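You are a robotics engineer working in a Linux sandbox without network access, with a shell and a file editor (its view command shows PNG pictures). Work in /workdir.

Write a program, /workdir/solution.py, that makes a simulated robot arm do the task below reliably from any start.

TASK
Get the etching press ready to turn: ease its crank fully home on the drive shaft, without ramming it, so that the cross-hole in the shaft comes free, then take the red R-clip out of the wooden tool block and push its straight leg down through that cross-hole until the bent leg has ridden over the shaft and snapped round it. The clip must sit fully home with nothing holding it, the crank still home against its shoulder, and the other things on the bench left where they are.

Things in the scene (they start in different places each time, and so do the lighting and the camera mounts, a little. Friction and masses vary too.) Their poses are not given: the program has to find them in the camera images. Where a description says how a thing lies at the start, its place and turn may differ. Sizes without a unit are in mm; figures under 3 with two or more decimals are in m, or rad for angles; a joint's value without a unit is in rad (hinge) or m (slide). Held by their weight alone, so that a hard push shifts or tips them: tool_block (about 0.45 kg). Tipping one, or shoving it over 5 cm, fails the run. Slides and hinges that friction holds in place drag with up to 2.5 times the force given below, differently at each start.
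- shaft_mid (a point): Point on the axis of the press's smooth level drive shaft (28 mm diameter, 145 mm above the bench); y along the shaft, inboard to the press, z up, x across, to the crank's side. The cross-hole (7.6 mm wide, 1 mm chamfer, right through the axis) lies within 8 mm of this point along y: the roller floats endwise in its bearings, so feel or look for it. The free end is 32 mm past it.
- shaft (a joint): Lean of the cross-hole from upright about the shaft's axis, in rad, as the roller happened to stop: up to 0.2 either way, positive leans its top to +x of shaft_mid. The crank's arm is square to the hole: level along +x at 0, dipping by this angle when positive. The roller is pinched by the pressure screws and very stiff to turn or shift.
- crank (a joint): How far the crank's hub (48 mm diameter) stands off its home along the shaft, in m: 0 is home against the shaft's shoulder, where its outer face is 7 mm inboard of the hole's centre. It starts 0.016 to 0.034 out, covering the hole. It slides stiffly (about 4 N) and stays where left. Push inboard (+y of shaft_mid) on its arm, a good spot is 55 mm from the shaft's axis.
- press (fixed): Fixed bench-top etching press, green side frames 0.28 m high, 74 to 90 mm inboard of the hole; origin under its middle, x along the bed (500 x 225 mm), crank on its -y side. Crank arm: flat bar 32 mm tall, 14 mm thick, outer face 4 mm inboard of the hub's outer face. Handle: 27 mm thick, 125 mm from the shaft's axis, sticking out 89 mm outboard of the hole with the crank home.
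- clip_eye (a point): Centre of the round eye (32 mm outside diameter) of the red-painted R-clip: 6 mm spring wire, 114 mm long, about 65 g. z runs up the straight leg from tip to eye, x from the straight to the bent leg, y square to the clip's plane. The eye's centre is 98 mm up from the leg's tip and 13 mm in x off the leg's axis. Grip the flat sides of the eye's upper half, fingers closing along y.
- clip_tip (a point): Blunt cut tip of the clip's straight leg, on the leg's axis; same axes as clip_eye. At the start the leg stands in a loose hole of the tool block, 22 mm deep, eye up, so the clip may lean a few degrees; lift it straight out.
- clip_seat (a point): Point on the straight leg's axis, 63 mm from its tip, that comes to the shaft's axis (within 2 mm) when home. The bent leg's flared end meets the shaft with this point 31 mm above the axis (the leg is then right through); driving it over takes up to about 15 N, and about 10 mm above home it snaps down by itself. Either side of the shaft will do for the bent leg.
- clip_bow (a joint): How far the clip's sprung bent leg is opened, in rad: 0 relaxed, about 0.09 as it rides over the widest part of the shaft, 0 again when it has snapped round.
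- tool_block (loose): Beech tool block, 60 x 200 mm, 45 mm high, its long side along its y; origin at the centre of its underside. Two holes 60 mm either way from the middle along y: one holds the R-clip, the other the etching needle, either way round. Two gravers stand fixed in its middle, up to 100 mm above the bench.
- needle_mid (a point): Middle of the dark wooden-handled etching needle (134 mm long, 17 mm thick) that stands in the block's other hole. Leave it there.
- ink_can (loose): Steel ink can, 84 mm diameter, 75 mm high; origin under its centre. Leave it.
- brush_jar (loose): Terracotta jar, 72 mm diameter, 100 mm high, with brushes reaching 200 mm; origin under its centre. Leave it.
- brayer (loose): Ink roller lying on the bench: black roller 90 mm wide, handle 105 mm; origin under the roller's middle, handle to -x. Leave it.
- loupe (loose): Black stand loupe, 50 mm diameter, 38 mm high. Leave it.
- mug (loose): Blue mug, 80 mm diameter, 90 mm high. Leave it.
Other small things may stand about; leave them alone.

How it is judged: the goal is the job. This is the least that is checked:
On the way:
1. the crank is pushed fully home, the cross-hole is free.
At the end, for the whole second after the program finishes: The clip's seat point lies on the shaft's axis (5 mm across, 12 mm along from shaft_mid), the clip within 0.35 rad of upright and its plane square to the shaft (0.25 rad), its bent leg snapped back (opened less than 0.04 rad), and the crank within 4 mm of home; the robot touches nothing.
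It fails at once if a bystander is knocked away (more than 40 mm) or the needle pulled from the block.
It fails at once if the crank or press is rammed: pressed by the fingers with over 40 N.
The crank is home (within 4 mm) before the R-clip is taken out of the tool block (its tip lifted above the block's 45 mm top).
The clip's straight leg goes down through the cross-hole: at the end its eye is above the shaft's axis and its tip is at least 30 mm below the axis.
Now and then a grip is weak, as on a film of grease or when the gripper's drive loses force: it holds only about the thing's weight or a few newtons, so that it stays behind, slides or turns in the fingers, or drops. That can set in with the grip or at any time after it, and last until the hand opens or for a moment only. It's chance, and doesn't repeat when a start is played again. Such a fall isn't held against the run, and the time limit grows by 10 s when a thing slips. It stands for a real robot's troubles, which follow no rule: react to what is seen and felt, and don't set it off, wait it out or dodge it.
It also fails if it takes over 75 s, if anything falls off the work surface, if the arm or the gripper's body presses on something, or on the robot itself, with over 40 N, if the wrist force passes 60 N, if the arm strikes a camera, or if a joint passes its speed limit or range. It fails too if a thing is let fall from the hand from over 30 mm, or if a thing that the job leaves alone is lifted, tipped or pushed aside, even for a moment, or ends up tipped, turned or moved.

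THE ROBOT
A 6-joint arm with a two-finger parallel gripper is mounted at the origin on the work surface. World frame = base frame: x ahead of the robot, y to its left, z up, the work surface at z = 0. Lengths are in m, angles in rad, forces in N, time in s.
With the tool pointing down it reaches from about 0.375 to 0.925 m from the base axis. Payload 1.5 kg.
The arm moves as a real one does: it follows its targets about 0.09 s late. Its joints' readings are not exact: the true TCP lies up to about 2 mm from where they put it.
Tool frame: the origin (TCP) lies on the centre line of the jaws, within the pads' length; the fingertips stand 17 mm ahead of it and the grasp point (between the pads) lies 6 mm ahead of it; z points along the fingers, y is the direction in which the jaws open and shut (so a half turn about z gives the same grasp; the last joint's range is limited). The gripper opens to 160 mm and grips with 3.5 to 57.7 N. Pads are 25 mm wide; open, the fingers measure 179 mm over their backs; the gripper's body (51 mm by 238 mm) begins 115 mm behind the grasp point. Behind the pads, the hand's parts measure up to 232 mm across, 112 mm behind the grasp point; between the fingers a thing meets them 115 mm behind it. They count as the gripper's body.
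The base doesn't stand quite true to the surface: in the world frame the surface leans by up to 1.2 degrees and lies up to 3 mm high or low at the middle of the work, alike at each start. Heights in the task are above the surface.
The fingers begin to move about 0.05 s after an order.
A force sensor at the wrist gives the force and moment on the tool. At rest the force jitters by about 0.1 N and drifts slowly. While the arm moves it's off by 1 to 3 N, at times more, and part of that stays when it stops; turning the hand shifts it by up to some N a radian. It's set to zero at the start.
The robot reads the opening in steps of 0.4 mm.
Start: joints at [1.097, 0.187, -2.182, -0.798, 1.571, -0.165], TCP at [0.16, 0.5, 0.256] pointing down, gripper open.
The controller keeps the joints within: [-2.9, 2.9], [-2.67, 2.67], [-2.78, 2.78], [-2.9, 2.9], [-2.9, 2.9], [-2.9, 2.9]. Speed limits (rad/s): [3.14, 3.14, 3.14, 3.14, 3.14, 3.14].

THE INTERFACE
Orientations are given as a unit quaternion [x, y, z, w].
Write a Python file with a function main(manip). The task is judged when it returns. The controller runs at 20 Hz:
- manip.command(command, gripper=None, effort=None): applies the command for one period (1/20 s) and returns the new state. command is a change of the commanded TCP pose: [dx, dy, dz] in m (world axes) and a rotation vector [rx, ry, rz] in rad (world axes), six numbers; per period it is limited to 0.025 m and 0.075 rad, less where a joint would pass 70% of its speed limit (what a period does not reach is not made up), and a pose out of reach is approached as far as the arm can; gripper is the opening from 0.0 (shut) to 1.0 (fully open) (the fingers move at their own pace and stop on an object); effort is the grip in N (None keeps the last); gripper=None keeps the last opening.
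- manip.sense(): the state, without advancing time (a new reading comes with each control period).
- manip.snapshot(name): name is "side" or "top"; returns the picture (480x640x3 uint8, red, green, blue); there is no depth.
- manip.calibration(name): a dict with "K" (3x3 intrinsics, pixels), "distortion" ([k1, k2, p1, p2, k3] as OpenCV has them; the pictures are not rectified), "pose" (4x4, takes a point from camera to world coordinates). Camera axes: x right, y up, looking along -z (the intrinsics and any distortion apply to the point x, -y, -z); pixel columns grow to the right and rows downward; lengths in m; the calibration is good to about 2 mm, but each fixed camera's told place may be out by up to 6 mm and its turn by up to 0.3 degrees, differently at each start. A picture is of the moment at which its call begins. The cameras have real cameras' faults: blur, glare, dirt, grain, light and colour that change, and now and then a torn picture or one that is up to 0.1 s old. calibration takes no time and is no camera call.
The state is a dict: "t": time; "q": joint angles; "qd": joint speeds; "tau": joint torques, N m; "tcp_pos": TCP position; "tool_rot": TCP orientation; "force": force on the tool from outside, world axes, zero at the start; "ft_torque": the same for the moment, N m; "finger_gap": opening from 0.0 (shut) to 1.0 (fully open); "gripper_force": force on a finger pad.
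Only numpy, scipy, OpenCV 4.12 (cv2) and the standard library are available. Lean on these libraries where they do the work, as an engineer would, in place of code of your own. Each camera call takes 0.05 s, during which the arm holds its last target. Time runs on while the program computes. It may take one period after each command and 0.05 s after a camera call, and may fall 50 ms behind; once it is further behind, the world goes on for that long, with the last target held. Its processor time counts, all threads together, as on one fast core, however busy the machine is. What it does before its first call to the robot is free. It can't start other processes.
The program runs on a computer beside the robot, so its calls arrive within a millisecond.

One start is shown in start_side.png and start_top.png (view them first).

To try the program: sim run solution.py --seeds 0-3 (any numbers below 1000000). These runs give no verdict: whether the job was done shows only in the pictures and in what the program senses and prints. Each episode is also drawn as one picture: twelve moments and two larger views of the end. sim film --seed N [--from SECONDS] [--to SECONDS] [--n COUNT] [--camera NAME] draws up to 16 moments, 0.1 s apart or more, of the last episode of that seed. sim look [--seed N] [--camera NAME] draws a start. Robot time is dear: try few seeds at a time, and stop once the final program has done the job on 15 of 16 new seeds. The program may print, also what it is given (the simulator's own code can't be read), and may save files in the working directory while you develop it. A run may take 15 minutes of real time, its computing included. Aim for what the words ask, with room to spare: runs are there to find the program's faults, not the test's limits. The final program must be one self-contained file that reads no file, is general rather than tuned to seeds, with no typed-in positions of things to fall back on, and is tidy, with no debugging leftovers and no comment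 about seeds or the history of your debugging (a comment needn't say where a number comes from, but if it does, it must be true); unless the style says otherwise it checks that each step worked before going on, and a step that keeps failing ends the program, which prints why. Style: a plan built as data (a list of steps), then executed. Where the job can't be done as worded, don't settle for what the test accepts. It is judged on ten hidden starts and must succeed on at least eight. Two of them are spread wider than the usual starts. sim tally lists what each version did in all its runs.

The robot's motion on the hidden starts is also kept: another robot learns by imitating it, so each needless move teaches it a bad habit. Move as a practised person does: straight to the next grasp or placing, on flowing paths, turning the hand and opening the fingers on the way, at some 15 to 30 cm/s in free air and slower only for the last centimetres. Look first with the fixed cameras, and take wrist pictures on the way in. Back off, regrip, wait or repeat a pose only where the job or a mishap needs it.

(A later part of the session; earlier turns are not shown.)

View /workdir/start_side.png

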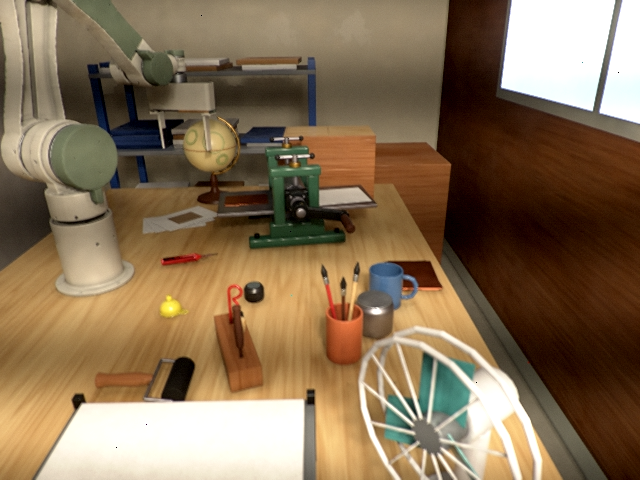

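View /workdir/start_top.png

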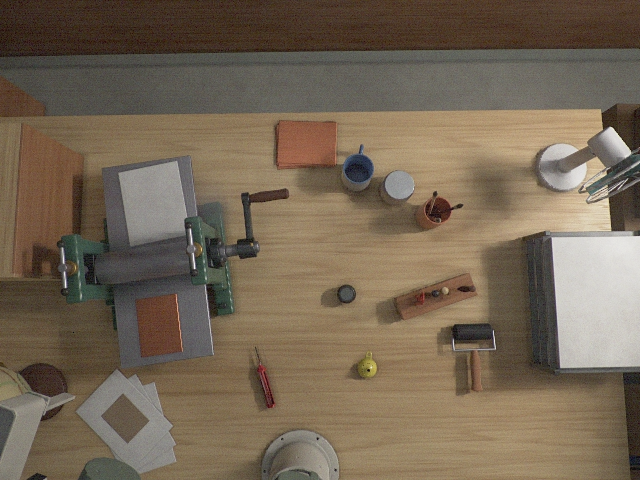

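```bash
cd /workdir; sed -i 's/^BENT = .*/BENT = [(9.5, 80), (15.5, 71.5), (17.7, 63), (16, 56), (12, 48.5), (14.5, 40), (23, 26)]/' vis.py
cat > exp1_tail.py <<'E'

import pickle,time
class Arm:
    def __init__(s,m):
        s.m=m;s.state=m.sense();s.target=s.pose();s.log=[];s.tag=''
    def pose(s):
        return pose(s.state['tcp_pos'],Rotation.from_quat(s.state['tool_rot']).as_rotvec())
    def step(s,T=None,gripper=None,effort=None):
        T=s.target if T is None else T
        d=np.r_[T[:3,3]-s.target[:3,3],Rotation.from_matrix(T[:3,:3]@s.target[:3,:3].T).as_rotvec()]
        s.state=s.m.command(d,gripper,effort);s.target=T.copy();s.log.append((s.tag,T.copy(),s.state))
    def shift(s,d,**k): s.step(pose(d)@s.target,**k)
    def go(s,T,v=.25,**k):
        A=s.target;a=Rotation.from_matrix(T[:3,:3]@A[:3,:3].T).as_rotvec();d=T[:3,3]-A[:3,3]
        n=int(max(np.linalg.norm(d)/v*1.5,np.linalg.norm(a)/1.2*1.5,.4)*20)
        for u in np.arange(1,n+1)/n:
            u=u*u*(3-2*u);M=pose((0,0,0),a*u)@A;M[:3,3]=A[:3,3]+d*u;s.step(M,**k)
    def wait(s,n,**k):
        for _ in range(n):s.step(**k)
DOWN=pose((0,0,0),(np.pi,0,0))
def main(m):
    arm=Arm(m);out={}
    cams={c:Camera(m.calibration(c)) for c in('top','side')}
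    def shots(c):return [m.snapshot(c) for _ in range(3)]
    raw={c:shots(c) for c in cams};out['raw']=raw;out['cal']={c:m.calibration(c) for c in cams}
    sc=Scene(cams,{c:cams[c].rectify(raw[c]) for c in cams});sc.find_press();sc.find_crank()
    views=[(sc.cameras[c],red_lines(sc.images[c])) for c in ('top','side')]
    sc.state[sc.BLOCK]=sc.find_block()[0][1:]
    for r in (5,3,2,2): sc.match({'press','shaft','crank','block'},r);sc.solve(r/4)
    out['state0']=sc.state.copy();L=sc.links()
    try:
        y=L['press'][:3,1];spot=apply(L['crank'],[.055,ARM_FACE,0])
        T=L['press']@pose((0,0,0),Z*np.pi/2)@DOWN;T[:3,3]=spot-y*.026+Z*.012
        up=T.copy();up[2,3]=.34
        arm.tag='fly';arm.go(pose(Z*.09)@arm.target,gripper=0,effort=20);arm.go(up);arm.go(T);arm.wait(6)
        f0=arm.state['force'];arm.tag='push'
        for k in range(200):
            f=-(arm.state['force']-f0)@y
            if f>18:break
            arm.shift(y*.0006*np.clip(1-f/22,.1,1))
        arm.wait(6);touch=arm.state['tcp_pos']+y*.0125-Z*.012;out['touch']=touch
        print('seen slide',sc.state[8]-sc.state[7],'touch in shaft',apply(np.linalg.inv(L['shaft']),touch))
        sc.touch=touch;sc.solve(.5);sc.solve(.5);out['state1']=sc.state.copy();L=sc.links()
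        arm.tag='back';arm.go(pose(-y*.01)@arm.target);arm.go(pose(Z*.09)@arm.target,gripper=.25)
        _,hole,v=search_standing([(c,cv2.GaussianBlur(l,(0,0),.7)) for c,l in views],L['block'])
        v,cc=fit_wire(views,lambda v:standing(hole,v),v,np.array([.002,.002,.001,.05,.05,10]),WIRE[WIRE[:,2]>.022])
        C=standing(hole,v);U=standing(hole,v*[1,1,1,0,0,1]);U=U@pose(.022*Z)@pose((0,0,0),Y*np.arcsin(C[:3,2]@U[:3,0]))@pose(-.022*Z)
        GR=pose((.013,0,.110))@DOWN
        T=U@GR;arm.tag='toclip';arm.go(pose(Z*.09)@T);out['home_top']=shots('top');arm.go(T);arm.wait(4);out['pre']=shots('side');arm.tag='close'
        arm.wait(20,gripper=0,effort=45);out['grip']=shots('side');arm.tag='lift';arm.go(pose(Z*.16)@arm.target);arm.wait(4);out['lift']=shots('side');out['liftT']=arm.pose()
        H=L['shaft']@pose(Z*.026)@GR;arm.tag='carry';arm.go(pose(Z*.02)@H);arm.go(H);arm.wait(5);out['hover']=shots('side');out['hoverT']=P=arm.pose()
        im=cams['side'].rectify(out['hover']);C0=P@np.linalg.inv(GR)
        pl=lambda v:C0@pose((v[0],0,v[1]+.05),Y*v[2])@pose(-.05*Z)
        v,cc=fit_wire([(cams['side'],red_lines(im))],pl,np.zeros(3),np.array([.01,.01,.1]),WIRE[WIRE[:,2]<.088]);print('in hand',v,cc)
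        GR=np.linalg.inv(pl(v))@P;out['GR']=GR;corr=arm.target@np.linalg.inv(P)
        arm.go(corr@L['shaft']@pose(Z*.019)@GR);arm.wait(3);f0=arm.state['force'];arm.tag='ins';S=L['shaft'];z=S[:3,2]
        for k in range(250):
            F=arm.state['force']-f0;f=F@z;tip=apply(np.linalg.inv(S)@arm.pose()@np.linalg.inv(GR),[0,0,0])
            if tip[2]<-.063 or f>(6 if tip[2]>0 else 25):break
            arm.shift(-z*.0008*np.clip(1-f/30,.1,1)+(F-f*z)*2e-5*(tip[2]>-.025))
        print('tip',tip,F);arm.wait(5);out['in']=shots('side');arm.tag='rel'
        if tip[2]<-.03: arm.wait(10,gripper=.12);arm.go(pose(Z*.06)@arm.target);out['end']=shots('side')
    finally:
        out['log']=arm.log;pickle.dump(out,open('exp.pkl','wb'))
E
cat vis.py exp1_tail.py > exp1.py; sim run exp1.py --seeds 5-5
cat > lg.py <<'E'
import pickle,numpy as np,sys
from scipy.spatial.transform import Rotation
np.set_printoptions(precision=1,suppress=True,linewidth=220)
o=pickle.load(open(sys.argv[1],'rb'))
for k,(tag,T,s) in enumerate(o['log']):
    if (len(sys.argv)>2 and tag in sys.argv[2:]) or (len(sys.argv)==2 and k%(2 if tag in('push','ins','close') else 6)==0):
        print(tag,'%.2f'%s['t'],s['tcp_pos']*1e3,'err',(s['tcp_pos']-T[:3,3])*1e3,(Rotation.from_quat(s['tool_rot'])*Rotation.from_matrix(T[:3,:3]).inv()).as_rotvec()*1e3,'F',s['force'],'M',s['ft_torque']*100,'g %.1f %.1f q6 %.2f'%(s['finger_gap']*160,s['gripper_force'],s['q'][5]))
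E
python3 lg.py exp.pkl
```

```text
seed 5: ran (29.71 s, 0.21 s of it while the program computed)
  peaks (forces smoothed over 0.04 s; joint_speed as a share of its limit): {'wrist_N': 25.63, 'joint_speed': 0.28}
  printed:
    seen slide -0.017554857607596636 touch in shaft [0.05640983 0.00959892 0.00378228]
    in hand [-4.83863686e-05 -5.87795295e-03 -5.85094415e-03] [np.float64(0.8412011922721956)]
    tip [-1.05674807e-05 -1.45354269e-04 -6.33718407e-02] [ 2.5747801   0.16115729 -0.85523692]
seed 5 drawn, picture: /workdir/pics/film_13_5.png
1 run
fly 0.56 [158.7 498.4 251.5] err [ 0.   0.  -2.5] [-0.  0. -0.] F [0.1 0.1 0.1] M [ 0.9 -0.5 -0.3] g 160.1 0.0 q6 -0.17
fly 0.86 [158.7 498.5 300.5] err [  0.    0.2 -21.5] [ 0.8 -0.3  0.1] F [ 0.6  0.4 -0.6] M [-0.1 -0.3  0.6] g 107.8 0.0 q6 -0.17
fly 1.16 [159.7 500.  345.7] err [-1.4  4.   4.3] [10.1 -4.8 -0.2] F [-0.6  0.3  0.7] M [0.3 5.4 0.2] g 46.9 0.0 q6 -0.17
fly 1.46 [172.8 486.2 344.2] err [-6.   7.8  2.8] [ 7.3 -2.9 -4.2] F [0.2 0.1 0.2] M [ 0.9  2.9 -0. ] g 0.8 0.0 q6 -0.21
fly 1.76 [201.6 458.  345.1] err [-9.3 11.3  3.8] [ 9.3 -3.7 -7.8] F [-0.7 -0.3  0.6] M [ 0.5  2.8 -0.4] g 0.4 0.0 q6 -0.31
fly 2.06 [241.5 418.4 345.2] err [-12.   13.9   4.1] [  9.9  -3.5 -10. ] F [0.5 0.2 0.5] M [-0.4  2.6  0.5] g 0.4 0.0 q6 -0.46
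fly 2.36 [289.5 370.8 345.2] err [-13.7  15.5   4.3] [ 10.4  -3.4 -11.6] F [-0.9 -0.   0.2] M [-1.2  2.4  0.2] g 0.4 0.0 q6 -0.64
fly 2.66 [341.8 318.8 345.2] err [-14.3  15.9   4.5] [ 10.4  -3.6 -12.5] F [0.3 0.3 0.1] M [-1.6 -0.  -0.1] g 0.4 0.0 q6 -0.84
fly 2.96 [394.2 265.8 344.6] err [-14.6  15.1   4.1] [  9.8  -2.6 -12.5] F [ 0.6 -0.4  0.2] M [-1.4  1.1 -0.3] g 0.4 0.0 q6 -1.04
fly 3.26 [444.3 216.1 344.2] err [-13.2  13.6   3.9] [  9.6  -1.5 -11.6] F [-0.5 -0.1  1. ] M [-1.8  1.7 -1.1] g 0.4 0.0 q6 -1.21
fly 3.56 [487.9 172.9 343.7] err [-10.8  11.1   3.6] [ 9.6 -0.4 -9.9] F [ 0.4 -0.6  0.2] M [-2.7  0.7  0.2] g 0.4 0.0 q6 -1.35
fly 3.86 [521.7 139.9 343.6] err [-6.8  7.8  3.6] [10.1 -1.  -7.1] F [ 0.6 -0.5 -0.4] M [-4.2  1.  -0.4] g 0.4 0.0 q6 -1.45
fly 4.16 [541.8 121.4 343.8] err [-1.8  4.1  3.8] [10.9 -1.4 -2.4] F [ 0.1 -0.4 -0.3] M [-4.  -0.9  0. ] g 0.4 0.0 q6 -1.51
fly 4.46 [547.3 118.3 340.7] err [ 2.7  2.1 17.9] [11.7 -9.1  0.7] F [0.4 0.4 2.6] M [-2.8 -0.2 -0.5] g 0.4 0.0 q6 -1.52
fly 4.76 [546.4 118.3 282.7] err [ 1.7  2.1 26.7] [11.5 -4.6  0.7] F [-0.2  0.8  0.5] M [-2.6  2.   0.3] g 0.4 0.0 q6 -1.52
fly 5.06 [545.9 118.2 206.4] err [ 1.2  2.  21.3] [11.3 -0.4  0.6] F [ 0.   0.5 -0.4] M [-2.6  1.4  0.4] g 0.4 0.0 q6 -1.52
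fly 5.36 [544.8 118.1 161.6] err [0.2 1.9 2.4] [11.   4.7  0.4] F [ 0.1  0.2 -1.7] M [-3.2  1.5  1. ] g 0.4 0.0 q6 -1.52
push 5.66 [546.4 118.2 164.3] err [1.8 1.4 5. ] [11.4 -4.2  0.6] F [ 0.  -0.4 -0.1] M [-4.2  1.2  0.9] g 0.4 0.0 q6 -1.52
push 5.76 [546.2 118.3 164.1] err [1.5 0.3 4.9] [11.4 -3.7 -0.4] F [-0.  -0.5 -0.2] M [-5.5  2.   0.9] g 0.4 0.0 q6 -1.52
push 5.86 [546.  119.4 164.1] err [1.4 0.2 4.9] [11.5 -3.8 -0.8] F [-0.  -0.3  0.3] M [-2.8  1.9  0.5] g 0.4 0.0 q6 -1.51
push 5.96 [545.7 120.7 164. ] err [1.1 0.4 4.9] [11.5 -3.7 -0.5] F [-0.  -0.1  0.3] M [-2.6  1.   0.1] g 0.4 0.0 q6 -1.51
push 6.06 [545.3 122.2 163.5] err [0.7 0.6 4.3] [11.5 -2.4 -0.2] F [ 0.1 -0.1 -0.1] M [-2.9  1.9  1.1] g 0.4 0.0 q6 -1.51
push 6.16 [545.4 123.5 163.4] err [0.8 0.7 4.2] [11.4 -2.3  0.1] F [ 0.1 -0.1  0.1] M [-2.8  1.2  0.6] g 0.4 0.0 q6 -1.51
push 6.26 [545.5 124.8 163.3] err [0.8 0.8 4.1] [11.3 -2.1  0.2] F [ 0.1 -0.1 -0.1] M [-2.5  1.7  0.7] g 0.4 0.0 q6 -1.50
push 6.36 [545.5 126.  163.3] err [0.8 0.8 4.1] [11.3 -2.   0.3] F [ 0.  -0.1 -0. ] M [-2.7  1.9  0.8] g 0.4 0.0 q6 -1.50
push 6.46 [545.5 127.2 163.2] err [0.8 0.8 4.1] [11.2 -1.9  0.3] F [ 0.2 -0.1 -0.2] M [-2.4  1.   0.3] g 0.4 0.0 q6 -1.50
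push 6.56 [545.5 128.4 163.2] err [0.8 0.8 4.1] [11.2 -1.8  0.2] F [ 0.1 -0.5 -0. ] M [-2.8  1.6  0.3] g 0.4 0.0 q6 -1.50
push 6.66 [545.5 129.3 163.2] err [0.8 0.5 4. ] [10.  -1.9  0.4] F [-0.1 -0.8  0.5] M [-24.3   9.9   2.2] g 0.4 0.5 q6 -1.50
push 6.76 [545.5 129.3 163.2] err [ 0.9 -0.5  4.1] [ 6.9 -2.   0. ] F [-2.  -3.7  2.3] M [-80.   49.9   4.4] g 0.4 1.6 q6 -1.49
push 6.86 [545.5 129.4 163.2] err [ 0.9 -1.4  4.1] [ 4.2 -2.  -0.3] F [-3.4 -6.1  4.2] M [-143.6   87.1    6.9] g 0.4 3.0 q6 -1.49
push 6.96 [545.5 129.9 163.2] err [ 0.9 -1.8  4.1] [ 3.1 -2.1 -0.6] F [-3.8 -6.8  4.7] M [-156.3   97.1    7.3] g 0.4 3.3 q6 -1.49
push 7.06 [545.5 130.7 163.2] err [ 0.9 -1.8  4.1] [ 3.1 -2.  -0.6] F [-3.9 -6.7  4.7] M [-155.3   98.2    7.1] g 0.4 3.3 q6 -1.49
push 7.16 [545.5 131.6 163.2] err [ 0.9 -1.8  4.1] [ 3.2 -2.1 -0.6] F [-4.  -6.7  4.8] M [-155.3   98.     7.2] g 0.4 3.3 q6 -1.49
push 7.26 [545.5 132.4 163.2] err [ 0.9 -1.8  4.1] [ 3.2 -2.  -0.7] F [-4.  -6.9  4.7] M [-155.9   99.6    7.5] g 0.4 3.3 q6 -1.49
push 7.36 [545.5 133.2 163.2] err [ 0.9 -1.7  4. ] [ 3.2 -2.  -0.7] F [-4.  -6.7  4.8] M [-155.3  100.3    7.3] g 0.4 3.3 q6 -1.48
push 7.46 [545.5 134.1 163.2] err [ 0.9 -1.7  4. ] [ 3.3 -2.  -0.6] F [-4.  -6.9  4.8] M [-155.4  100.8    7.1] g 0.4 3.3 q6 -1.48
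push 7.56 [545.5 134.9 163.2] err [ 0.9 -1.7  4. ] [ 3.3 -2.  -0.6] F [-4.  -6.7  4.9] M [-155.6  101.2    7.4] g 0.4 3.3 q6 -1.48
push 7.66 [545.5 135.8 163.1] err [ 0.9 -1.7  4. ] [ 3.3 -2.  -0.6] F [-4.1 -6.7  4.9] M [-155.5  102.5    7.5] g 0.4 3.3 q6 -1.48
push 7.76 [545.5 136.6 163.1] err [ 0.9 -1.7  4. ] [ 3.4 -2.  -0.7] F [-4.  -6.6  4.8] M [-155.7  102.5    7.7] g 0.4 3.3 q6 -1.48
push 7.86 [545.5 137.5 163.1] err [ 0.8 -1.7  4. ] [ 3.4 -2.  -0.6] F [-4.1 -6.7  4.9] M [-155.8  103.6    6.9] g 0.4 3.3 q6 -1.48
push 7.96 [545.5 138.3 163.1] err [ 0.9 -1.7  4. ] [ 3.4 -2.  -0.6] F [-4.3 -6.7  4.9] M [-154.6  103.6    7. ] g 0.4 3.3 q6 -1.48
push 8.06 [545.5 139.1 163.1] err [ 0.8 -1.7  4. ] [ 3.4 -2.  -0.6] F [-4.1 -6.5  5.1] M [-154.9  105.8    7.9] g 0.4 3.3 q6 -1.47
push 8.16 [545.5 140.  163.1] err [ 0.8 -1.7  4. ] [ 3.4 -2.  -0.6] F [-4.3 -6.7  5.1] M [-155.1  106.     6.9] g 0.4 3.3 q6 -1.47
push 8.26 [545.5 140.8 163.1] err [ 0.8 -1.7  4. ] [ 3.4 -2.  -0.6] F [-4.2 -6.4  5.2] M [-154.1  107.2    7.7] g 0.4 3.3 q6 -1.47
push 8.36 [545.5 141.7 163.1] err [ 0.8 -1.7  4. ] [ 3.4 -2.  -0.6] F [-4.  -6.6  5.1] M [-155.7  103.8    7.7] g 0.4 3.3 q6 -1.47
push 8.46 [545.5 142.5 163.1] err [ 0.8 -1.7  4. ] [ 3.4 -2.  -0.6] F [-4.1 -6.6  4.9] M [-154.1  104.8    7.3] g 0.4 3.3 q6 -1.47
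push 8.56 [545.5 143.4 163.1] err [ 0.8 -1.7  4. ] [ 3.5 -2.  -0.6] F [-4.1 -6.4  5. ] M [-155.1  105.8    7.5] g 0.4 3.3 q6 -1.47
push 8.66 [545.5 144.2 163.1] err [ 0.8 -1.7  4. ] [ 3.5 -2.  -0.6] F [-4.2 -6.6  5.1] M [-154.7  106.2    7.5] g 0.4 3.3 q6 -1.46
push 8.76 [545.5 145.1 163.1] err [ 0.8 -1.6  4. ] [ 3.5 -2.  -0.6] F [-4.  -6.8  5.3] M [-155.   107.1    7.7] g 0.4 3.3 q6 -1.46
push 8.86 [545.5 145.7 163. ] err [ 0.8 -1.9  4. ] [ 2.7 -2.  -0.5] F [-4.8 -7.3  5.9] M [-170.2  120.     9. ] g 0.4 3.6 q6 -1.46
push 8.96 [545.5 145.7 163. ] err [ 0.9 -2.6  4. ] [ 0.4 -2.1 -0.8] F [-5.3 -8.7  6.7] M [-202.9  131.3    8.8] g 0.4 4.3 q6 -1.46
push 9.06 [545.5 145.7 163. ] err [ 0.9 -3.3  4. ] [-1.7 -2.2 -0.9] F [ -6.5 -10.1   8. ] M [-233.8  162.    10.2] g 0.4 5.0 q6 -1.46
push 9.16 [545.5 145.8 163. ] err [ 0.9 -3.9  4. ] [-3.6 -2.3 -1.2] F [ -7.6 -11.2   9.3] M [-261.1  184.6   10.7] g 0.4 5.6 q6 -1.46
push 9.26 [545.5 145.8 163.1] err [ 0.9 -4.5  4. ] [-5.2 -2.4 -1.4] F [ -7.7 -12.4   9.6] M [-285.3  190.5   10.4] g 0.4 6.2 q6 -1.46
push 9.36 [545.6 145.8 163. ] err [ 0.9 -5.   4. ] [-6.7 -2.5 -1.7] F [ -8.2 -13.2  10.2] M [-306.3  203.4   10. ] g 0.4 6.6 q6 -1.46
push 9.46 [545.6 145.8 163. ] err [ 0.9 -5.4  4. ] [-8.1 -2.5 -1.8] F [ -9.1 -14.1  11.2] M [-327.4  222.4   10.2] g 0.4 7.1 q6 -1.46
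push 9.56 [545.6 145.8 163. ] err [ 0.9 -5.8  4. ] [-9.3 -2.6 -2. ] F [ -9.7 -15.   12. ] M [-345.4  237.6   10.8] g 0.4 7.5 q6 -1.45
push 9.66 [545.6 145.8 163. ] err [ 0.9 -6.2  4. ] [-10.4  -2.7  -2.1] F [-10.3 -15.8  12.7] M [-361.4  251.2    9.5] g 0.4 7.9 q6 -1.45
push 9.76 [545.6 145.9 163. ] err [ 0.9 -6.5  4. ] [-11.4  -2.7  -2.3] F [-10.8 -16.3  13.2] M [-376.7  263.    10.3] g 0.4 8.2 q6 -1.45
push 9.86 [545.6 145.9 163. ] err [ 0.9 -6.8  4. ] [-12.3  -2.7  -2.3] F [-11.2 -16.9  13.8] M [-389.7  274.    10.3] g 0.4 8.5 q6 -1.45
push 9.96 [545.6 145.9 163.1] err [ 0.9 -7.1  4. ] [-13.   -2.8  -2.5] F [-11.7 -17.4  14.2] M [-401.8  283.1    9.9] g 0.4 8.8 q6 -1.45
push 10.06 [545.6 145.9 163. ] err [ 1.  -7.3  4. ] [-13.7  -2.8  -2.8] F [-10.6 -17.8  12.9] M [-407.9  258.2   10.2] g 0.4 8.9 q6 -1.45
push 10.16 [545.6 145.9 163. ] err [ 1.  -7.5  4. ] [-14.4  -2.8  -2.8] F [-11.2 -18.2  13.6] M [-417.8  271.5    8.9] g 0.4 9.1 q6 -1.45
push 10.26 [545.6 145.9 163. ] err [ 1.  -7.5  4. ] [-14.9  -2.9  -2.8] F [-11.4 -18.4  13.8] M [-425.7  276.3    9.4] g 0.4 9.3 q6 -1.45
push 10.36 [545.6 145.9 163. ] err [ 1.  -7.5  4. ] [-14.9  -2.8  -2.9] F [-11.3 -18.4  13.8] M [-425.3  276.4    9.7] g 0.4 9.3 q6 -1.45
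push 10.46 [545.6 145.9 163. ] err [ 1.  -7.5  3.9] [-14.9  -2.8  -2.9] F [-11.4 -18.5  13.9] M [-424.8  276.1    9.5] g 0.4 9.3 q6 -1.45
back 10.76 [545.8 145.8 162.7] err [1.2 0.8 3.7] [-2.6 -1.5 -0.4] F [-4.7 -9.4  7. ] M [-218.6  120.8    8. ] g 0.4 4.7 q6 -1.46
back 11.06 [541.3 145.5 170.5] err [ -3.3   2.1 -20.3] [10.3 12.4  0.8] F [ 0.5 -0.8 -3.8] M [-30.2 -10.9   2.1] g 22.5 0.5 q6 -1.47
back 11.36 [546.3 146.9 248.2] err [ 1.7  3.5 -0.9] [14.7 -8.6  1.4] F [0.1 0.1 1.8] M [-2.6  2.4  0.2] g 40.0 0.0 q6 -1.47
toclip 11.66 [545.2 137.1 250.7] err [-1.8 10.6  2.8] [12.6  2.3 22.1] F [-0.2  0.7  0.1] M [2.  3.  0.2] g 40.0 0.0 q6 -1.46
toclip 11.96 [551.7  97.9 249. ] err [-1.5 16.2  4.1] [11.9 -2.  38.2] F [-0.3  0.4  0.1] M [ 1.2  2.2 -0. ] g 40.0 0.0 q6 -1.43
toclip 12.26 [559.4  38.6 245.4] err [-2.7 20.4  4.8] [11.6 -4.4 49.6] F [0.2 0.8 0.2] M [0.6 2.6 0.3] g 40.0 0.0 q6 -1.37
toclip 12.56 [569.3 -32.9 240.5] err [-2.9 22.3  4.9] [10.6 -6.7 54.4] F [-0.3  0.2 -0.6] M [0.6 1.2 0.2] g 40.0 0.0 q6 -1.30
toclip 12.86 [ 579.9 -107.8  235.4] err [-2.7 21.5  4.8] [ 8.9 -9.  52.5] F [ 0.4  0.2 -0.3] M [ 0.3 -0.3 -0.9] g 40.0 0.0 q6 -1.22
toclip 13.16 [ 589.3 -177.   230.2] err [-2.5 18.1  4.1] [ 7.4 -9.3 43.8] F [-0.2  0.5 -1. ] M [-1.3 -1.5 -0.2] g 40.0 0.0 q6 -1.14
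toclip 13.46 [ 597.5 -230.8  227.1] err [-1.  12.8  4.3] [  5.4 -10.4  29.9] F [0.3 0.  0.4] M [-1.3 -3.2 -0.8] g 40.0 0.0 q6 -1.07
toclip 13.76 [ 601.9 -260.9  225.3] err [0.3 4.9 4. ] [  4.  -10.6   8.9] F [ 0.5 -0.8  0.1] M [-2.8 -4.  -0.2] g 40.0 0.0 q6 -1.02
toclip 14.21 [ 605.8 -266.2  207.5] err [ 4.1  0.2 31.2] [ -2.6 -21.1   0.6] F [0.4 0.2 2.2] M [-1.7 -4.  -0.6] g 40.0 0.0 q6 -1.02
toclip 14.51 [ 600.2 -263.   132.8] err [-1.5  3.4  1.5] [ 9.4 -1.1  0.3] F [ 0.1  0.1 -2.8] M [ 2.2 -3.1 -0.8] g 40.0 0.0 q6 -1.02
close 14.86 [ 603.7 -264.9  137.1] err [2.  1.4 5.8] [  1.8 -14.    0.6] F [ 0.2 -0.3  0. ] M [ 0.9 -1.8 -0.1] g 40.0 0.0 q6 -1.02
close 14.96 [ 603.6 -264.9  137. ] err [1.9 1.5 5.7] [  1.8 -13.7   0.6] F [0.2 0.1 0.1] M [ 1.4 -1.1  0.3] g 27.4 0.0 q6 -1.02
close 15.06 [ 603.5 -264.9  137. ] err [1.8 1.5 5.7] [  2.  -13.7   0.5] F [-0.1  0.3  0.1] M [5.9 0.3 0.5] g 8.0 0.1 q6 -1.02
close 15.16 [ 603.4 -264.9  136.8] err [1.7 1.5 5.5] [  2.  -13.5   0.4] F [-0.4  0.3  2.1] M [13.3 14.  -0.8] g 5.3 45.0 q6 -1.02
close 15.26 [ 603.5 -265.   136.8] err [1.8 1.4 5.5] [  2.  -13.7   0.3] F [-0.5  0.4  3.3] M [14.8 16.3 -1.7] g 5.3 45.0 q6 -1.02
close 15.36 [ 603.5 -265.1  136.7] err [1.8 1.3 5.4] [  1.8 -13.8   0.3] F [-0.4  0.4  4.4] M [15.2 17.3 -1.2] g 5.3 45.0 q6 -1.02
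close 15.46 [ 603.5 -265.1  136.7] err [1.9 1.3 5.4] [  1.8 -13.9   0.2] F [-0.3  0.5  5.7] M [15.6 17.2 -1. ] g 5.3 45.0 q6 -1.02
close 15.56 [ 603.6 -265.1  136.7] err [1.9 1.3 5.4] [  1.8 -13.9   0.3] F [-0.4  0.6  5.9] M [14.9 17.2 -0.7] g 5.3 45.0 q6 -1.02
close 15.66 [ 603.6 -265.1  136.7] err [1.9 1.3 5.4] [  1.8 -13.9   0.2] F [-0.3  0.6  5.8] M [14.7 17.1 -0.6] g 5.3 45.0 q6 -1.02
close 15.76 [ 603.5 -265.1  136.7] err [1.9 1.3 5.4] [  1.8 -13.9   0.2] F [-0.4  0.6  5.8] M [15.1 17.  -1.8] g 5.3 45.0 q6 -1.02
lift 16.01 [ 603.5 -265.1  136.7] err [1.9 1.3 4.1] [  1.8 -13.9   0.2] F [-0.2  0.5  5.9] M [14.2 14.8 -1.3] g 5.3 45.0 q6 -1.02
lift 16.31 [ 599.7 -263.1  161.8] err [ -2.    3.3 -18.6] [ 8.5 -2.  -0. ] F [ 0.6 -0.3 -1.2] M [ 0.6 -8.   0.5] g 5.3 45.0 q6 -1.02
lift 16.61 [ 600.8 -263.7  236.2] err [ -0.9   2.6 -17.3] [ 5.5 -6.7  0. ] F [ 0.7 -0.2 -1.3] M [ 1.3 -4.5 -0.4] g 5.3 45.0 q6 -1.02
lift 16.91 [ 601.7 -264.3  292. ] err [0.1 2.1 0.7] [  2.8 -11.3   0.1] F [ 0.1 -0.1  0.3] M [ 1.5 -2.5  0.5] g 5.3 45.0 q6 -1.02
carry 17.36 [ 601.6 -264.2  294.2] err [0.5 0.2 2.8] [ 4.7 -7.6  1.9] F [ 0.2 -0.2 -0.3] M [ 0.8 -4.6 -0.1] g 5.3 45.0 q6 -1.02
carry 17.66 [ 597.4 -247.4  295.2] err [ 3.2 -8.4  3.5] [ 2.7 -7.   9.8] F [-0.1 -1.  -1. ] M [-4.1 -4.4 -0. ] g 5.3 45.0 q6 -0.98
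carry 17.96 [ 585.7 -203.3  296.8] err [  5.  -13.5   4.3] [ 0.9 -6.5 17.8] F [ 0.2 -0.7 -1.5] M [-2.1 -2.5  0.4] g 5.3 45.0 q6 -0.88
carry 18.26 [ 569.  -142.2  298.3] err [  6.  -17.    4.9] [-0.7 -6.4 22.2] F [-0.3 -0.  -0.8] M [-2.2  0.9  0.1] g 5.3 45.0 q6 -0.73
carry 18.56 [549.7 -71.4 299.9] err [  6.3 -18.3   5.3] [-1.9 -7.1 24. ] F [ 1.2 -0.1 -1.5] M [-1.4  5.5 -0.7] g 5.3 45.0 q6 -0.55
carry 18.86 [529.9   1.3 301.4] err [  6.1 -17.1   5.7] [-1.7 -8.6 23.4] F [-0.3  0.5 -0.8] M [ 0.4  9.  -0.2] g 5.3 45.0 q6 -0.34
carry 19.16 [511.7  67.2 302.6] err [  5.1 -13.7   6. ] [ -1.6 -10.   20.1] F [-0.1 -0.1 -0.7] M [ 1.6 13.8 -0.1] g 5.3 45.0 q6 -0.14
carry 19.46 [497.6 118.7 303.5] err [ 3.5 -8.   6.1] [ -1.  -11.7  14.4] F [ 0.3  0.4 -0.7] M [ 1.5 15.8 -0.1] g 5.3 45.0 q6 0.03
carry 19.76 [489.8 147.2 304.1] err [ 1.4 -0.3  6.3] [ -0.6 -14.5   5.6] F [ 0.1  0.6 -0.7] M [ 3.9 18.4  0.1] g 5.3 45.0 q6 0.12
carry 20.06 [489.8 150.  295.8] err [ 1.5  2.  11.7] [ -1.4 -15.    0.1] F [-0.1 -0.3 -0.4] M [-0.1 15.2 -0.6] g 5.3 45.0 q6 0.14
carry 20.36 [488.7 149.8 280.6] err [0.4 1.9 2.9] [-2.2 -8.7  0.1] F [ 0.4 -0.5 -0.2] M [-1.3 15.3 -0.5] g 5.3 45.0 q6 0.14
carry 20.81 [489.4 149.5 281.7] err [1.1 2.4 6.2] [ -2.6 -18.1   0.1] F [ 0.  -0.2 -0.4] M [-1.  16.1 -0.7] g 5.3 45.0 q6 0.14
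carry 21.11 [489.3 147.8 277.4] err [0.9 1.7 4.1] [ -2.1 -11.4  -0.5] F [ 0.4 -0.2 -0.7] M [-1.5 13.6 -1.2] g 5.3 45.0 q6 0.13
ins 21.21 [489.3 147.9 277.5] err [0.9 1.7 4.9] [ -1.8 -11.5  -0.3] F [ 0.3 -0.2 -0.6] M [-0.3 14.2 -1.3] g 5.3 45.0 q6 0.13
ins 21.31 [489.7 148.  277. ] err [1.1 1.8 6. ] [ -1.7 -11.8  -0.1] F [ 0.5 -0.  -0.4] M [-0.1 14.4 -0.7] g 5.3 45.0 q6 0.13
ins 21.41 [490.1 148.  275.4] err [1.2 1.9 6. ] [ -1.7 -12.1  -0.1] F [ 0.5  0.1 -0.2] M [ 1.6 13.7 -1.1] g 5.3 45.0 q6 0.13
ins 21.51 [489.8 148.  273.2] err [0.8 1.8 5.3] [ -1.9 -10.7  -0. ] F [ 0.1 -0.1 -0.9] M [ 0.2 15.  -1.3] g 5.3 45.0 q6 0.13
ins 21.61 [489.9 148.  271.6] err [0.8 1.8 5.3] [ -1.9 -11.    0. ] F [ 0.1 -0.3 -0.5] M [-0.6 13.7 -0.7] g 5.3 45.0 q6 0.13
ins 21.71 [490.1 148.  270.1] err [0.8 1.9 5.4] [ -1.9 -11.1   0.1] F [ 0.2 -0.1 -0.7] M [-0.6 13.7 -1.6] g 5.3 45.0 q6 0.13
ins 21.81 [490.2 148.1 268.5] err [0.7 1.9 5.4] [ -1.8 -11.1   0.2] F [ 0.4  0.1 -0.6] M [-0.7 13.9 -0.8] g 5.3 45.0 q6 0.13
ins 21.91 [490.4 148.  266.9] err [0.7 1.9 5.4] [ -1.8 -11.2   0. ] F [ 0.3 -0.1 -0.6] M [-1.3 14.2 -0.7] g 5.3 45.0 q6 0.13
ins 22.01 [490.6 147.9 265.3] err [0.8 1.8 5.4] [ -1.8 -11.2  -0. ] F [ 0.3 -0.3 -0.6] M [-0.5 14.3 -0.7] g 5.3 45.0 q6 0.13
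ins 22.11 [490.8 147.8 263.7] err [0.8 1.7 5.4] [ -2.1 -11.3  -0.1] F [ 0.4 -0.1 -0.7] M [-7.3 13.7 -1.2] g 5.3 45.0 q6 0.13
ins 22.21 [490.9 147.8 262.1] err [0.8 1.7 5.4] [ -2.2 -11.3  -0.1] F [ 0.5 -0.3 -0.6] M [-8.8 14.  -2. ] g 5.3 45.0 q6 0.13
ins 22.31 [491.1 147.8 260.5] err [0.8 1.7 5.3] [ -2.1 -11.2  -0.1] F [ 0.4 -0.3 -0.7] M [-8.4 13.  -1.3] g 5.3 45.0 q6 0.13
ins 22.41 [491.2 147.8 258.9] err [0.8 1.7 5.4] [ -2.  -11.2  -0.1] F [ 0.4 -0.4 -0.4] M [-9.1 14.  -1.3] g 5.3 45.0 q6 0.13
ins 22.51 [491.4 147.8 257.4] err [0.8 1.8 5.4] [ -2.  -11.2  -0.1] F [ 0.1 -0.7 -0.6] M [-9.2 14.6 -1.4] g 5.3 45.0 q6 0.13
ins 22.61 [491.6 147.8 255.8] err [0.8 1.8 5.4] [ -1.9 -11.2  -0. ] F [ 0.2 -0.4 -0.6] M [-9.5 15.1 -0.7] g 5.3 45.0 q6 0.13
ins 22.71 [491.7 147.8 254.2] err [0.8 1.8 5.4] [ -1.9 -11.2  -0.1] F [ 0.2 -0.3 -0.6] M [-10.5  14.   -1.6] g 5.3 45.0 q6 0.13
ins 22.81 [491.9 147.8 252.6] err [0.8 1.8 5.4] [ -1.9 -11.2  -0. ] F [ 0.3 -0.3 -0.5] M [-9.7 14.8 -1.3] g 5.3 45.0 q6 0.13
ins 22.91 [492.1 147.8 251. ] err [0.8 1.8 5.4] [ -1.9 -11.2  -0. ] F [ 0.1 -0.3 -0.6] M [-9.9 14.9 -1.1] g 5.3 45.0 q6 0.13
ins 23.01 [492.2 147.8 249.4] err [0.8 1.8 5.4] [ -1.8 -11.2  -0. ] F [ 0.5 -0.3 -0.8] M [-10.7  14.8  -1.4] g 5.3 45.0 q6 0.13
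ins 23.11 [492.4 147.8 247.8] err [0.8 1.8 5.4] [ -1.8 -11.2  -0.1] F [ 0.4 -0.5 -0.8] M [-10.8  14.8  -1.1] g 5.3 45.0 q6 0.13
ins 23.21 [492.6 147.8 246.2] err [0.8 1.8 5.4] [ -1.8 -11.2  -0. ] F [ 0.1 -0.3 -0.6] M [-10.8  14.1  -1.3] g 5.3 45.0 q6 0.13
ins 23.31 [492.7 147.7 244.7] err [0.8 1.8 5.4] [ -1.8 -11.2  -0.1] F [-0.1 -0.3 -0.7] M [-9.9 14.3 -0.6] g 5.3 45.0 q6 0.13
ins 23.41 [492.9 147.7 243.1] err [0.8 1.8 5.4] [ -1.8 -11.2  -0. ] F [ 0.3 -0.5 -0.5] M [-9.4 14.1 -1.4] g 5.3 45.0 q6 0.13
ins 23.51 [493.  147.7 241.5] err [0.8 1.8 5.4] [ -1.8 -11.2  -0. ] F [ 0.2 -0.3 -0.5] M [-9.7 15.2 -1.1] g 5.3 45.0 q6 0.13
ins 23.61 [493.2 147.7 239.9] err [0.8 1.8 5.4] [ -1.8 -11.2  -0. ] F [-0.1 -0.6 -0.8] M [-8.9 15.1 -1.1] g 5.3 45.0 q6 0.13
ins 23.71 [493.4 147.7 238.3] err [0.8 1.8 5.4] [ -1.8 -11.2  -0. ] F [-0.1 -0.3 -0.8] M [-9.4 14.2 -0.5] g 5.3 45.0 q6 0.13
ins 23.81 [493.5 147.7 236.7] err [0.8 1.9 5.4] [ -1.7 -11.2  -0. ] F [ 0.3 -0.6 -1. ] M [-8.7 14.4 -1.3] g 5.3 45.0 q6 0.13
ins 23.91 [493.7 147.7 235.1] err [0.8 1.9 5.4] [ -1.7 -11.2  -0. ] F [ 0.2 -0.3 -0.6] M [-7.8 13.6 -1.2] g 5.3 45.0 q6 0.13
ins 24.01 [493.8 147.7 233.5] err [0.8 1.9 5.4] [ -1.7 -11.2   0. ] F [-0.  -0.4 -0.5] M [-7.2 13.9 -1.1] g 5.3 45.0 q6 0.13
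ins 24.11 [494.  147.6 231.9] err [0.8 1.9 5.4] [ -1.7 -11.2  -0. ] F [ 0.3 -0.6 -0.6] M [-7.2 14.2 -0.4] g 5.3 45.0 q6 0.13
ins 24.21 [494.2 147.6 230.4] err [0.7 1.9 5.4] [ -1.7 -11.2  -0. ] F [ 0.1 -0.4 -0.6] M [-6.4 14.9 -1. ] g 5.3 45.0 q6 0.13
ins 24.31 [494.3 147.6 228.8] err [0.8 1.9 5.4] [ -1.7 -11.2  -0. ] F [ 0.3 -0.3 -0.6] M [-7.7 14.8 -1.1] g 5.3 45.0 q6 0.13
ins 24.41 [494.5 147.6 227.2] err [0.8 1.9 5.4] [ -1.7 -11.2  -0. ] F [ 0.2 -0.3 -0.6] M [-5.8 13.8 -0.7] g 5.3 45.0 q6 0.13
ins 24.51 [495.  147.6 225.9] err [1.1 1.8 5.7] [ -1.7 -12.4  -0.1] F [ 0.7 -0.4 -0.3] M [-7.1 -3.7 -0.1] g 5.3 45.0 q6 0.13
ins 24.61 [495.5 147.6 224.7] err [1.5 1.9 6. ] [ -1.6 -13.4  -0.1] F [ 1.  -0.2  0.9] M [ -8.5 -11.5  -0.4] g 5.3 45.0 q6 0.13
ins 24.71 [496.  147.6 223.6] err [1.8 1.9 6.4] [ -1.5 -14.6  -0. ] F [-0.9 -0.5  5.4] M [-14.5  32.3  -1.6] g 5.3 45.0 q6 0.13
ins 24.81 [496.2 147.7 222.3] err [1.8 2.  6.4] [ -1.5 -15.    0. ] F [-1.1 -0.6  6.3] M [-14.2  36.   -1.4] g 5.3 45.0 q6 0.13
ins 24.91 [496.4 147.7 221.1] err [1.9 2.  6.4] [ -1.4 -15.2   0.1] F [-1.5 -0.6  7. ] M [-16.1  47.6  -2.1] g 5.3 45.0 q6 0.13
ins 25.01 [496.7 147.8 220.1] err [2.  2.1 6.6] [ -1.4 -15.8   0.2] F [-2.5 -0.6  8.4] M [-18.5  67.8  -1.9] g 5.3 45.0 q6 0.13
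ins 25.11 [497.  147.9 219.3] err [2.3 2.2 6.8] [ -1.2 -16.7   0.3] F [-3.6 -0.8 11.1] M [-21.  103.   -2.4] g 5.3 45.0 q6 0.13
ins 25.21 [497.1 147.9 218.3] err [2.3 2.2 6.8] [ -1.1 -16.8   0.4] F [-3.7 -0.9 10.9] M [-20.4 102.2  -3.1] g 5.3 45.0 q6 0.13
ins 25.31 [497.4 147.9 217.6] err [2.4 2.2 7. ] [ -1.1 -17.3   0.4] F [-5.  -0.9 12.9] M [-24.9 132.1  -2.8] g 5.3 45.0 q6 0.13
ins 25.41 [497.6 148.  216.9] err [2.5 2.3 7.1] [ -0.9 -17.8   0.5] F [-4.7 -0.4 12. ] M [-22.5 128.9  -2.5] g 5.3 45.0 q6 0.13
ins 25.51 [497.4 147.9 215.6] err [2.2 2.2 6.7] [ -1.1 -16.5   0.4] F [-3.4 -0.6 10.1] M [-17.1  91.5  -2.4] g 5.3 45.0 q6 0.13
ins 25.61 [497.5 147.9 214.7] err [2.3 2.2 6.8] [ -1.1 -16.8   0.4] F [-4.1 -0.5 10.8] M [-20.  109.   -2.1] g 5.3 45.0 q6 0.13
ins 25.71 [497.6 147.9 213.7] err [2.2 2.2 6.7] [ -1.1 -16.6   0.3] F [-4.1 -0.5 11.3] M [-18.6 107.3  -2.8] g 5.3 45.0 q6 0.13
ins 25.81 [497.5 147.8 212.4] err [2.1 2.1 6.5] [ -1.2 -15.8   0.3] F [-2.7 -0.7  8.1] M [-15.3  71.4  -2.1] g 5.3 45.0 q6 0.13
ins 25.91 [497.6 147.8 211.3] err [2.  2.1 6.5] [ -1.3 -15.6   0.2] F [-2.8 -0.5  8.3] M [-15.3  73.3  -1.6] g 5.3 45.0 q6 0.13
ins 26.01 [497.7 147.8 210.3] err [2.  2.1 6.5] [ -1.3 -15.7   0.3] F [-2.5 -0.7  7.7] M [-15.9  71.2  -2.3] g 5.3 45.0 q6 0.13
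ins 26.11 [497.6 147.6 208.7] err [1.8 2.  6.1] [ -1.5 -14.4   0. ] F [-0.8 -0.4  4.9] M [-10.   20.8  -1.6] g 5.3 45.0 q6 0.13
ins 26.21 [497.7 147.6 207.4] err [1.7 2.  6.1] [ -1.5 -14.2   0.1] F [-1.  -0.3  5.4] M [-9.4 20.8 -1.4] g 5.3 45.0 q6 0.13
ins 26.31 [497.6 147.5 205.8] err [1.5 1.9 5.8] [ -1.7 -13.5  -0. ] F [ 1.4 -0.2  1.6] M [ -4.9 -33.4  -0.6] g 5.3 45.0 q6 0.13
ins 26.41 [497.5 147.3 204. ] err [1.3 1.7 5.5] [ -2.  -12.   -0.3] F [ 3.6 -0.1 -0.7] M [  0.7 -83.8   0.1] g 5.3 45.0 q6 0.13
ins 26.51 [497.7 147.4 202.5] err [1.2 1.7 5.6] [ -2.  -12.2  -0.3] F [ 3.6 -0.  -0.6] M [  0.3 -92.7  -0.2] g 5.3 45.0 q6 0.13
ins 26.61 [497.6 147.3 200.6] err [1.  1.7 5.3] [ -2.  -11.4  -0.3] F [ 5.7  0.3 -3.5] M [   6.4 -140.9    0.7] g 5.3 45.0 q6 0.13
ins 26.71 [497.7 147.3 199. ] err [0.9 1.7 5.3] [ -2.2 -11.2  -0.3] F [ 6.1 -0.  -4.1] M [   4.7 -156.5    0.8] g 5.3 45.0 q6 0.13
ins 26.81 [497.9 147.3 197.4] err [1.  1.7 5.3] [ -2.3 -11.3  -0.2] F [ 5.6 -0.1 -3.8] M [   0.9 -147.2    0.5] g 5.3 45.0 q6 0.13
ins 26.91 [498.  147.3 195.8] err [0.9 1.7 5.3] [ -2.2 -11.2  -0.1] F [ 4.1 -0.1 -1.7] M [ -3.3 -92.9  -0.2] g 5.3 45.0 q6 0.13
ins 27.01 [497.6 147.4 193.8] err [0.4 1.8 4.1] [-1.9 -9.7  0.1] F [ 2.4 -0.1 -0.2] M [ -3.6 -48.3  -0.3] g 5.3 45.0 q6 0.13
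ins 27.11 [497.8 147.4 193.4] err [0.6 1.8 3.7] [ -1.9 -10.3   0.1] F [ 2.2 -0.4  0.4] M [ -6.2 -39.1  -0.6] g 5.3 45.0 q6 0.13
ins 27.21 [497.8 147.4 193.4] err [0.6 1.8 3.7] [ -1.9 -10.3   0.1] F [ 2.1 -0.2  0.4] M [ -6.  -36.9  -0.8] g 5.3 45.0 q6 0.13
rel 27.56 [497.4 147.5 193.2] err [0.2 1.9 3.4] [-1.3 -9.3  0.1] F [ 0.5 -0.3  0.5] M [-1.6 10.1 -0.6] g 17.9 0.0 q6 0.13
rel 27.86 [497.5 147.5 193.3] err [0.2 1.9 3.5] [-1.6 -9.6  0.1] F [ 0.3 -0.2 -0. ] M [-1.  12.9 -0.8] g 19.1 0.0 q6 0.13
rel 28.16 [496.6 147.1 224.9] err [ -0.6   1.5 -15.5] [-2.3 -6.2 -0.3] F [ 0.1 -0.  -0.4] M [-0.5 12.3 -0.7] g 19.1 0.0 q6 0.13
```

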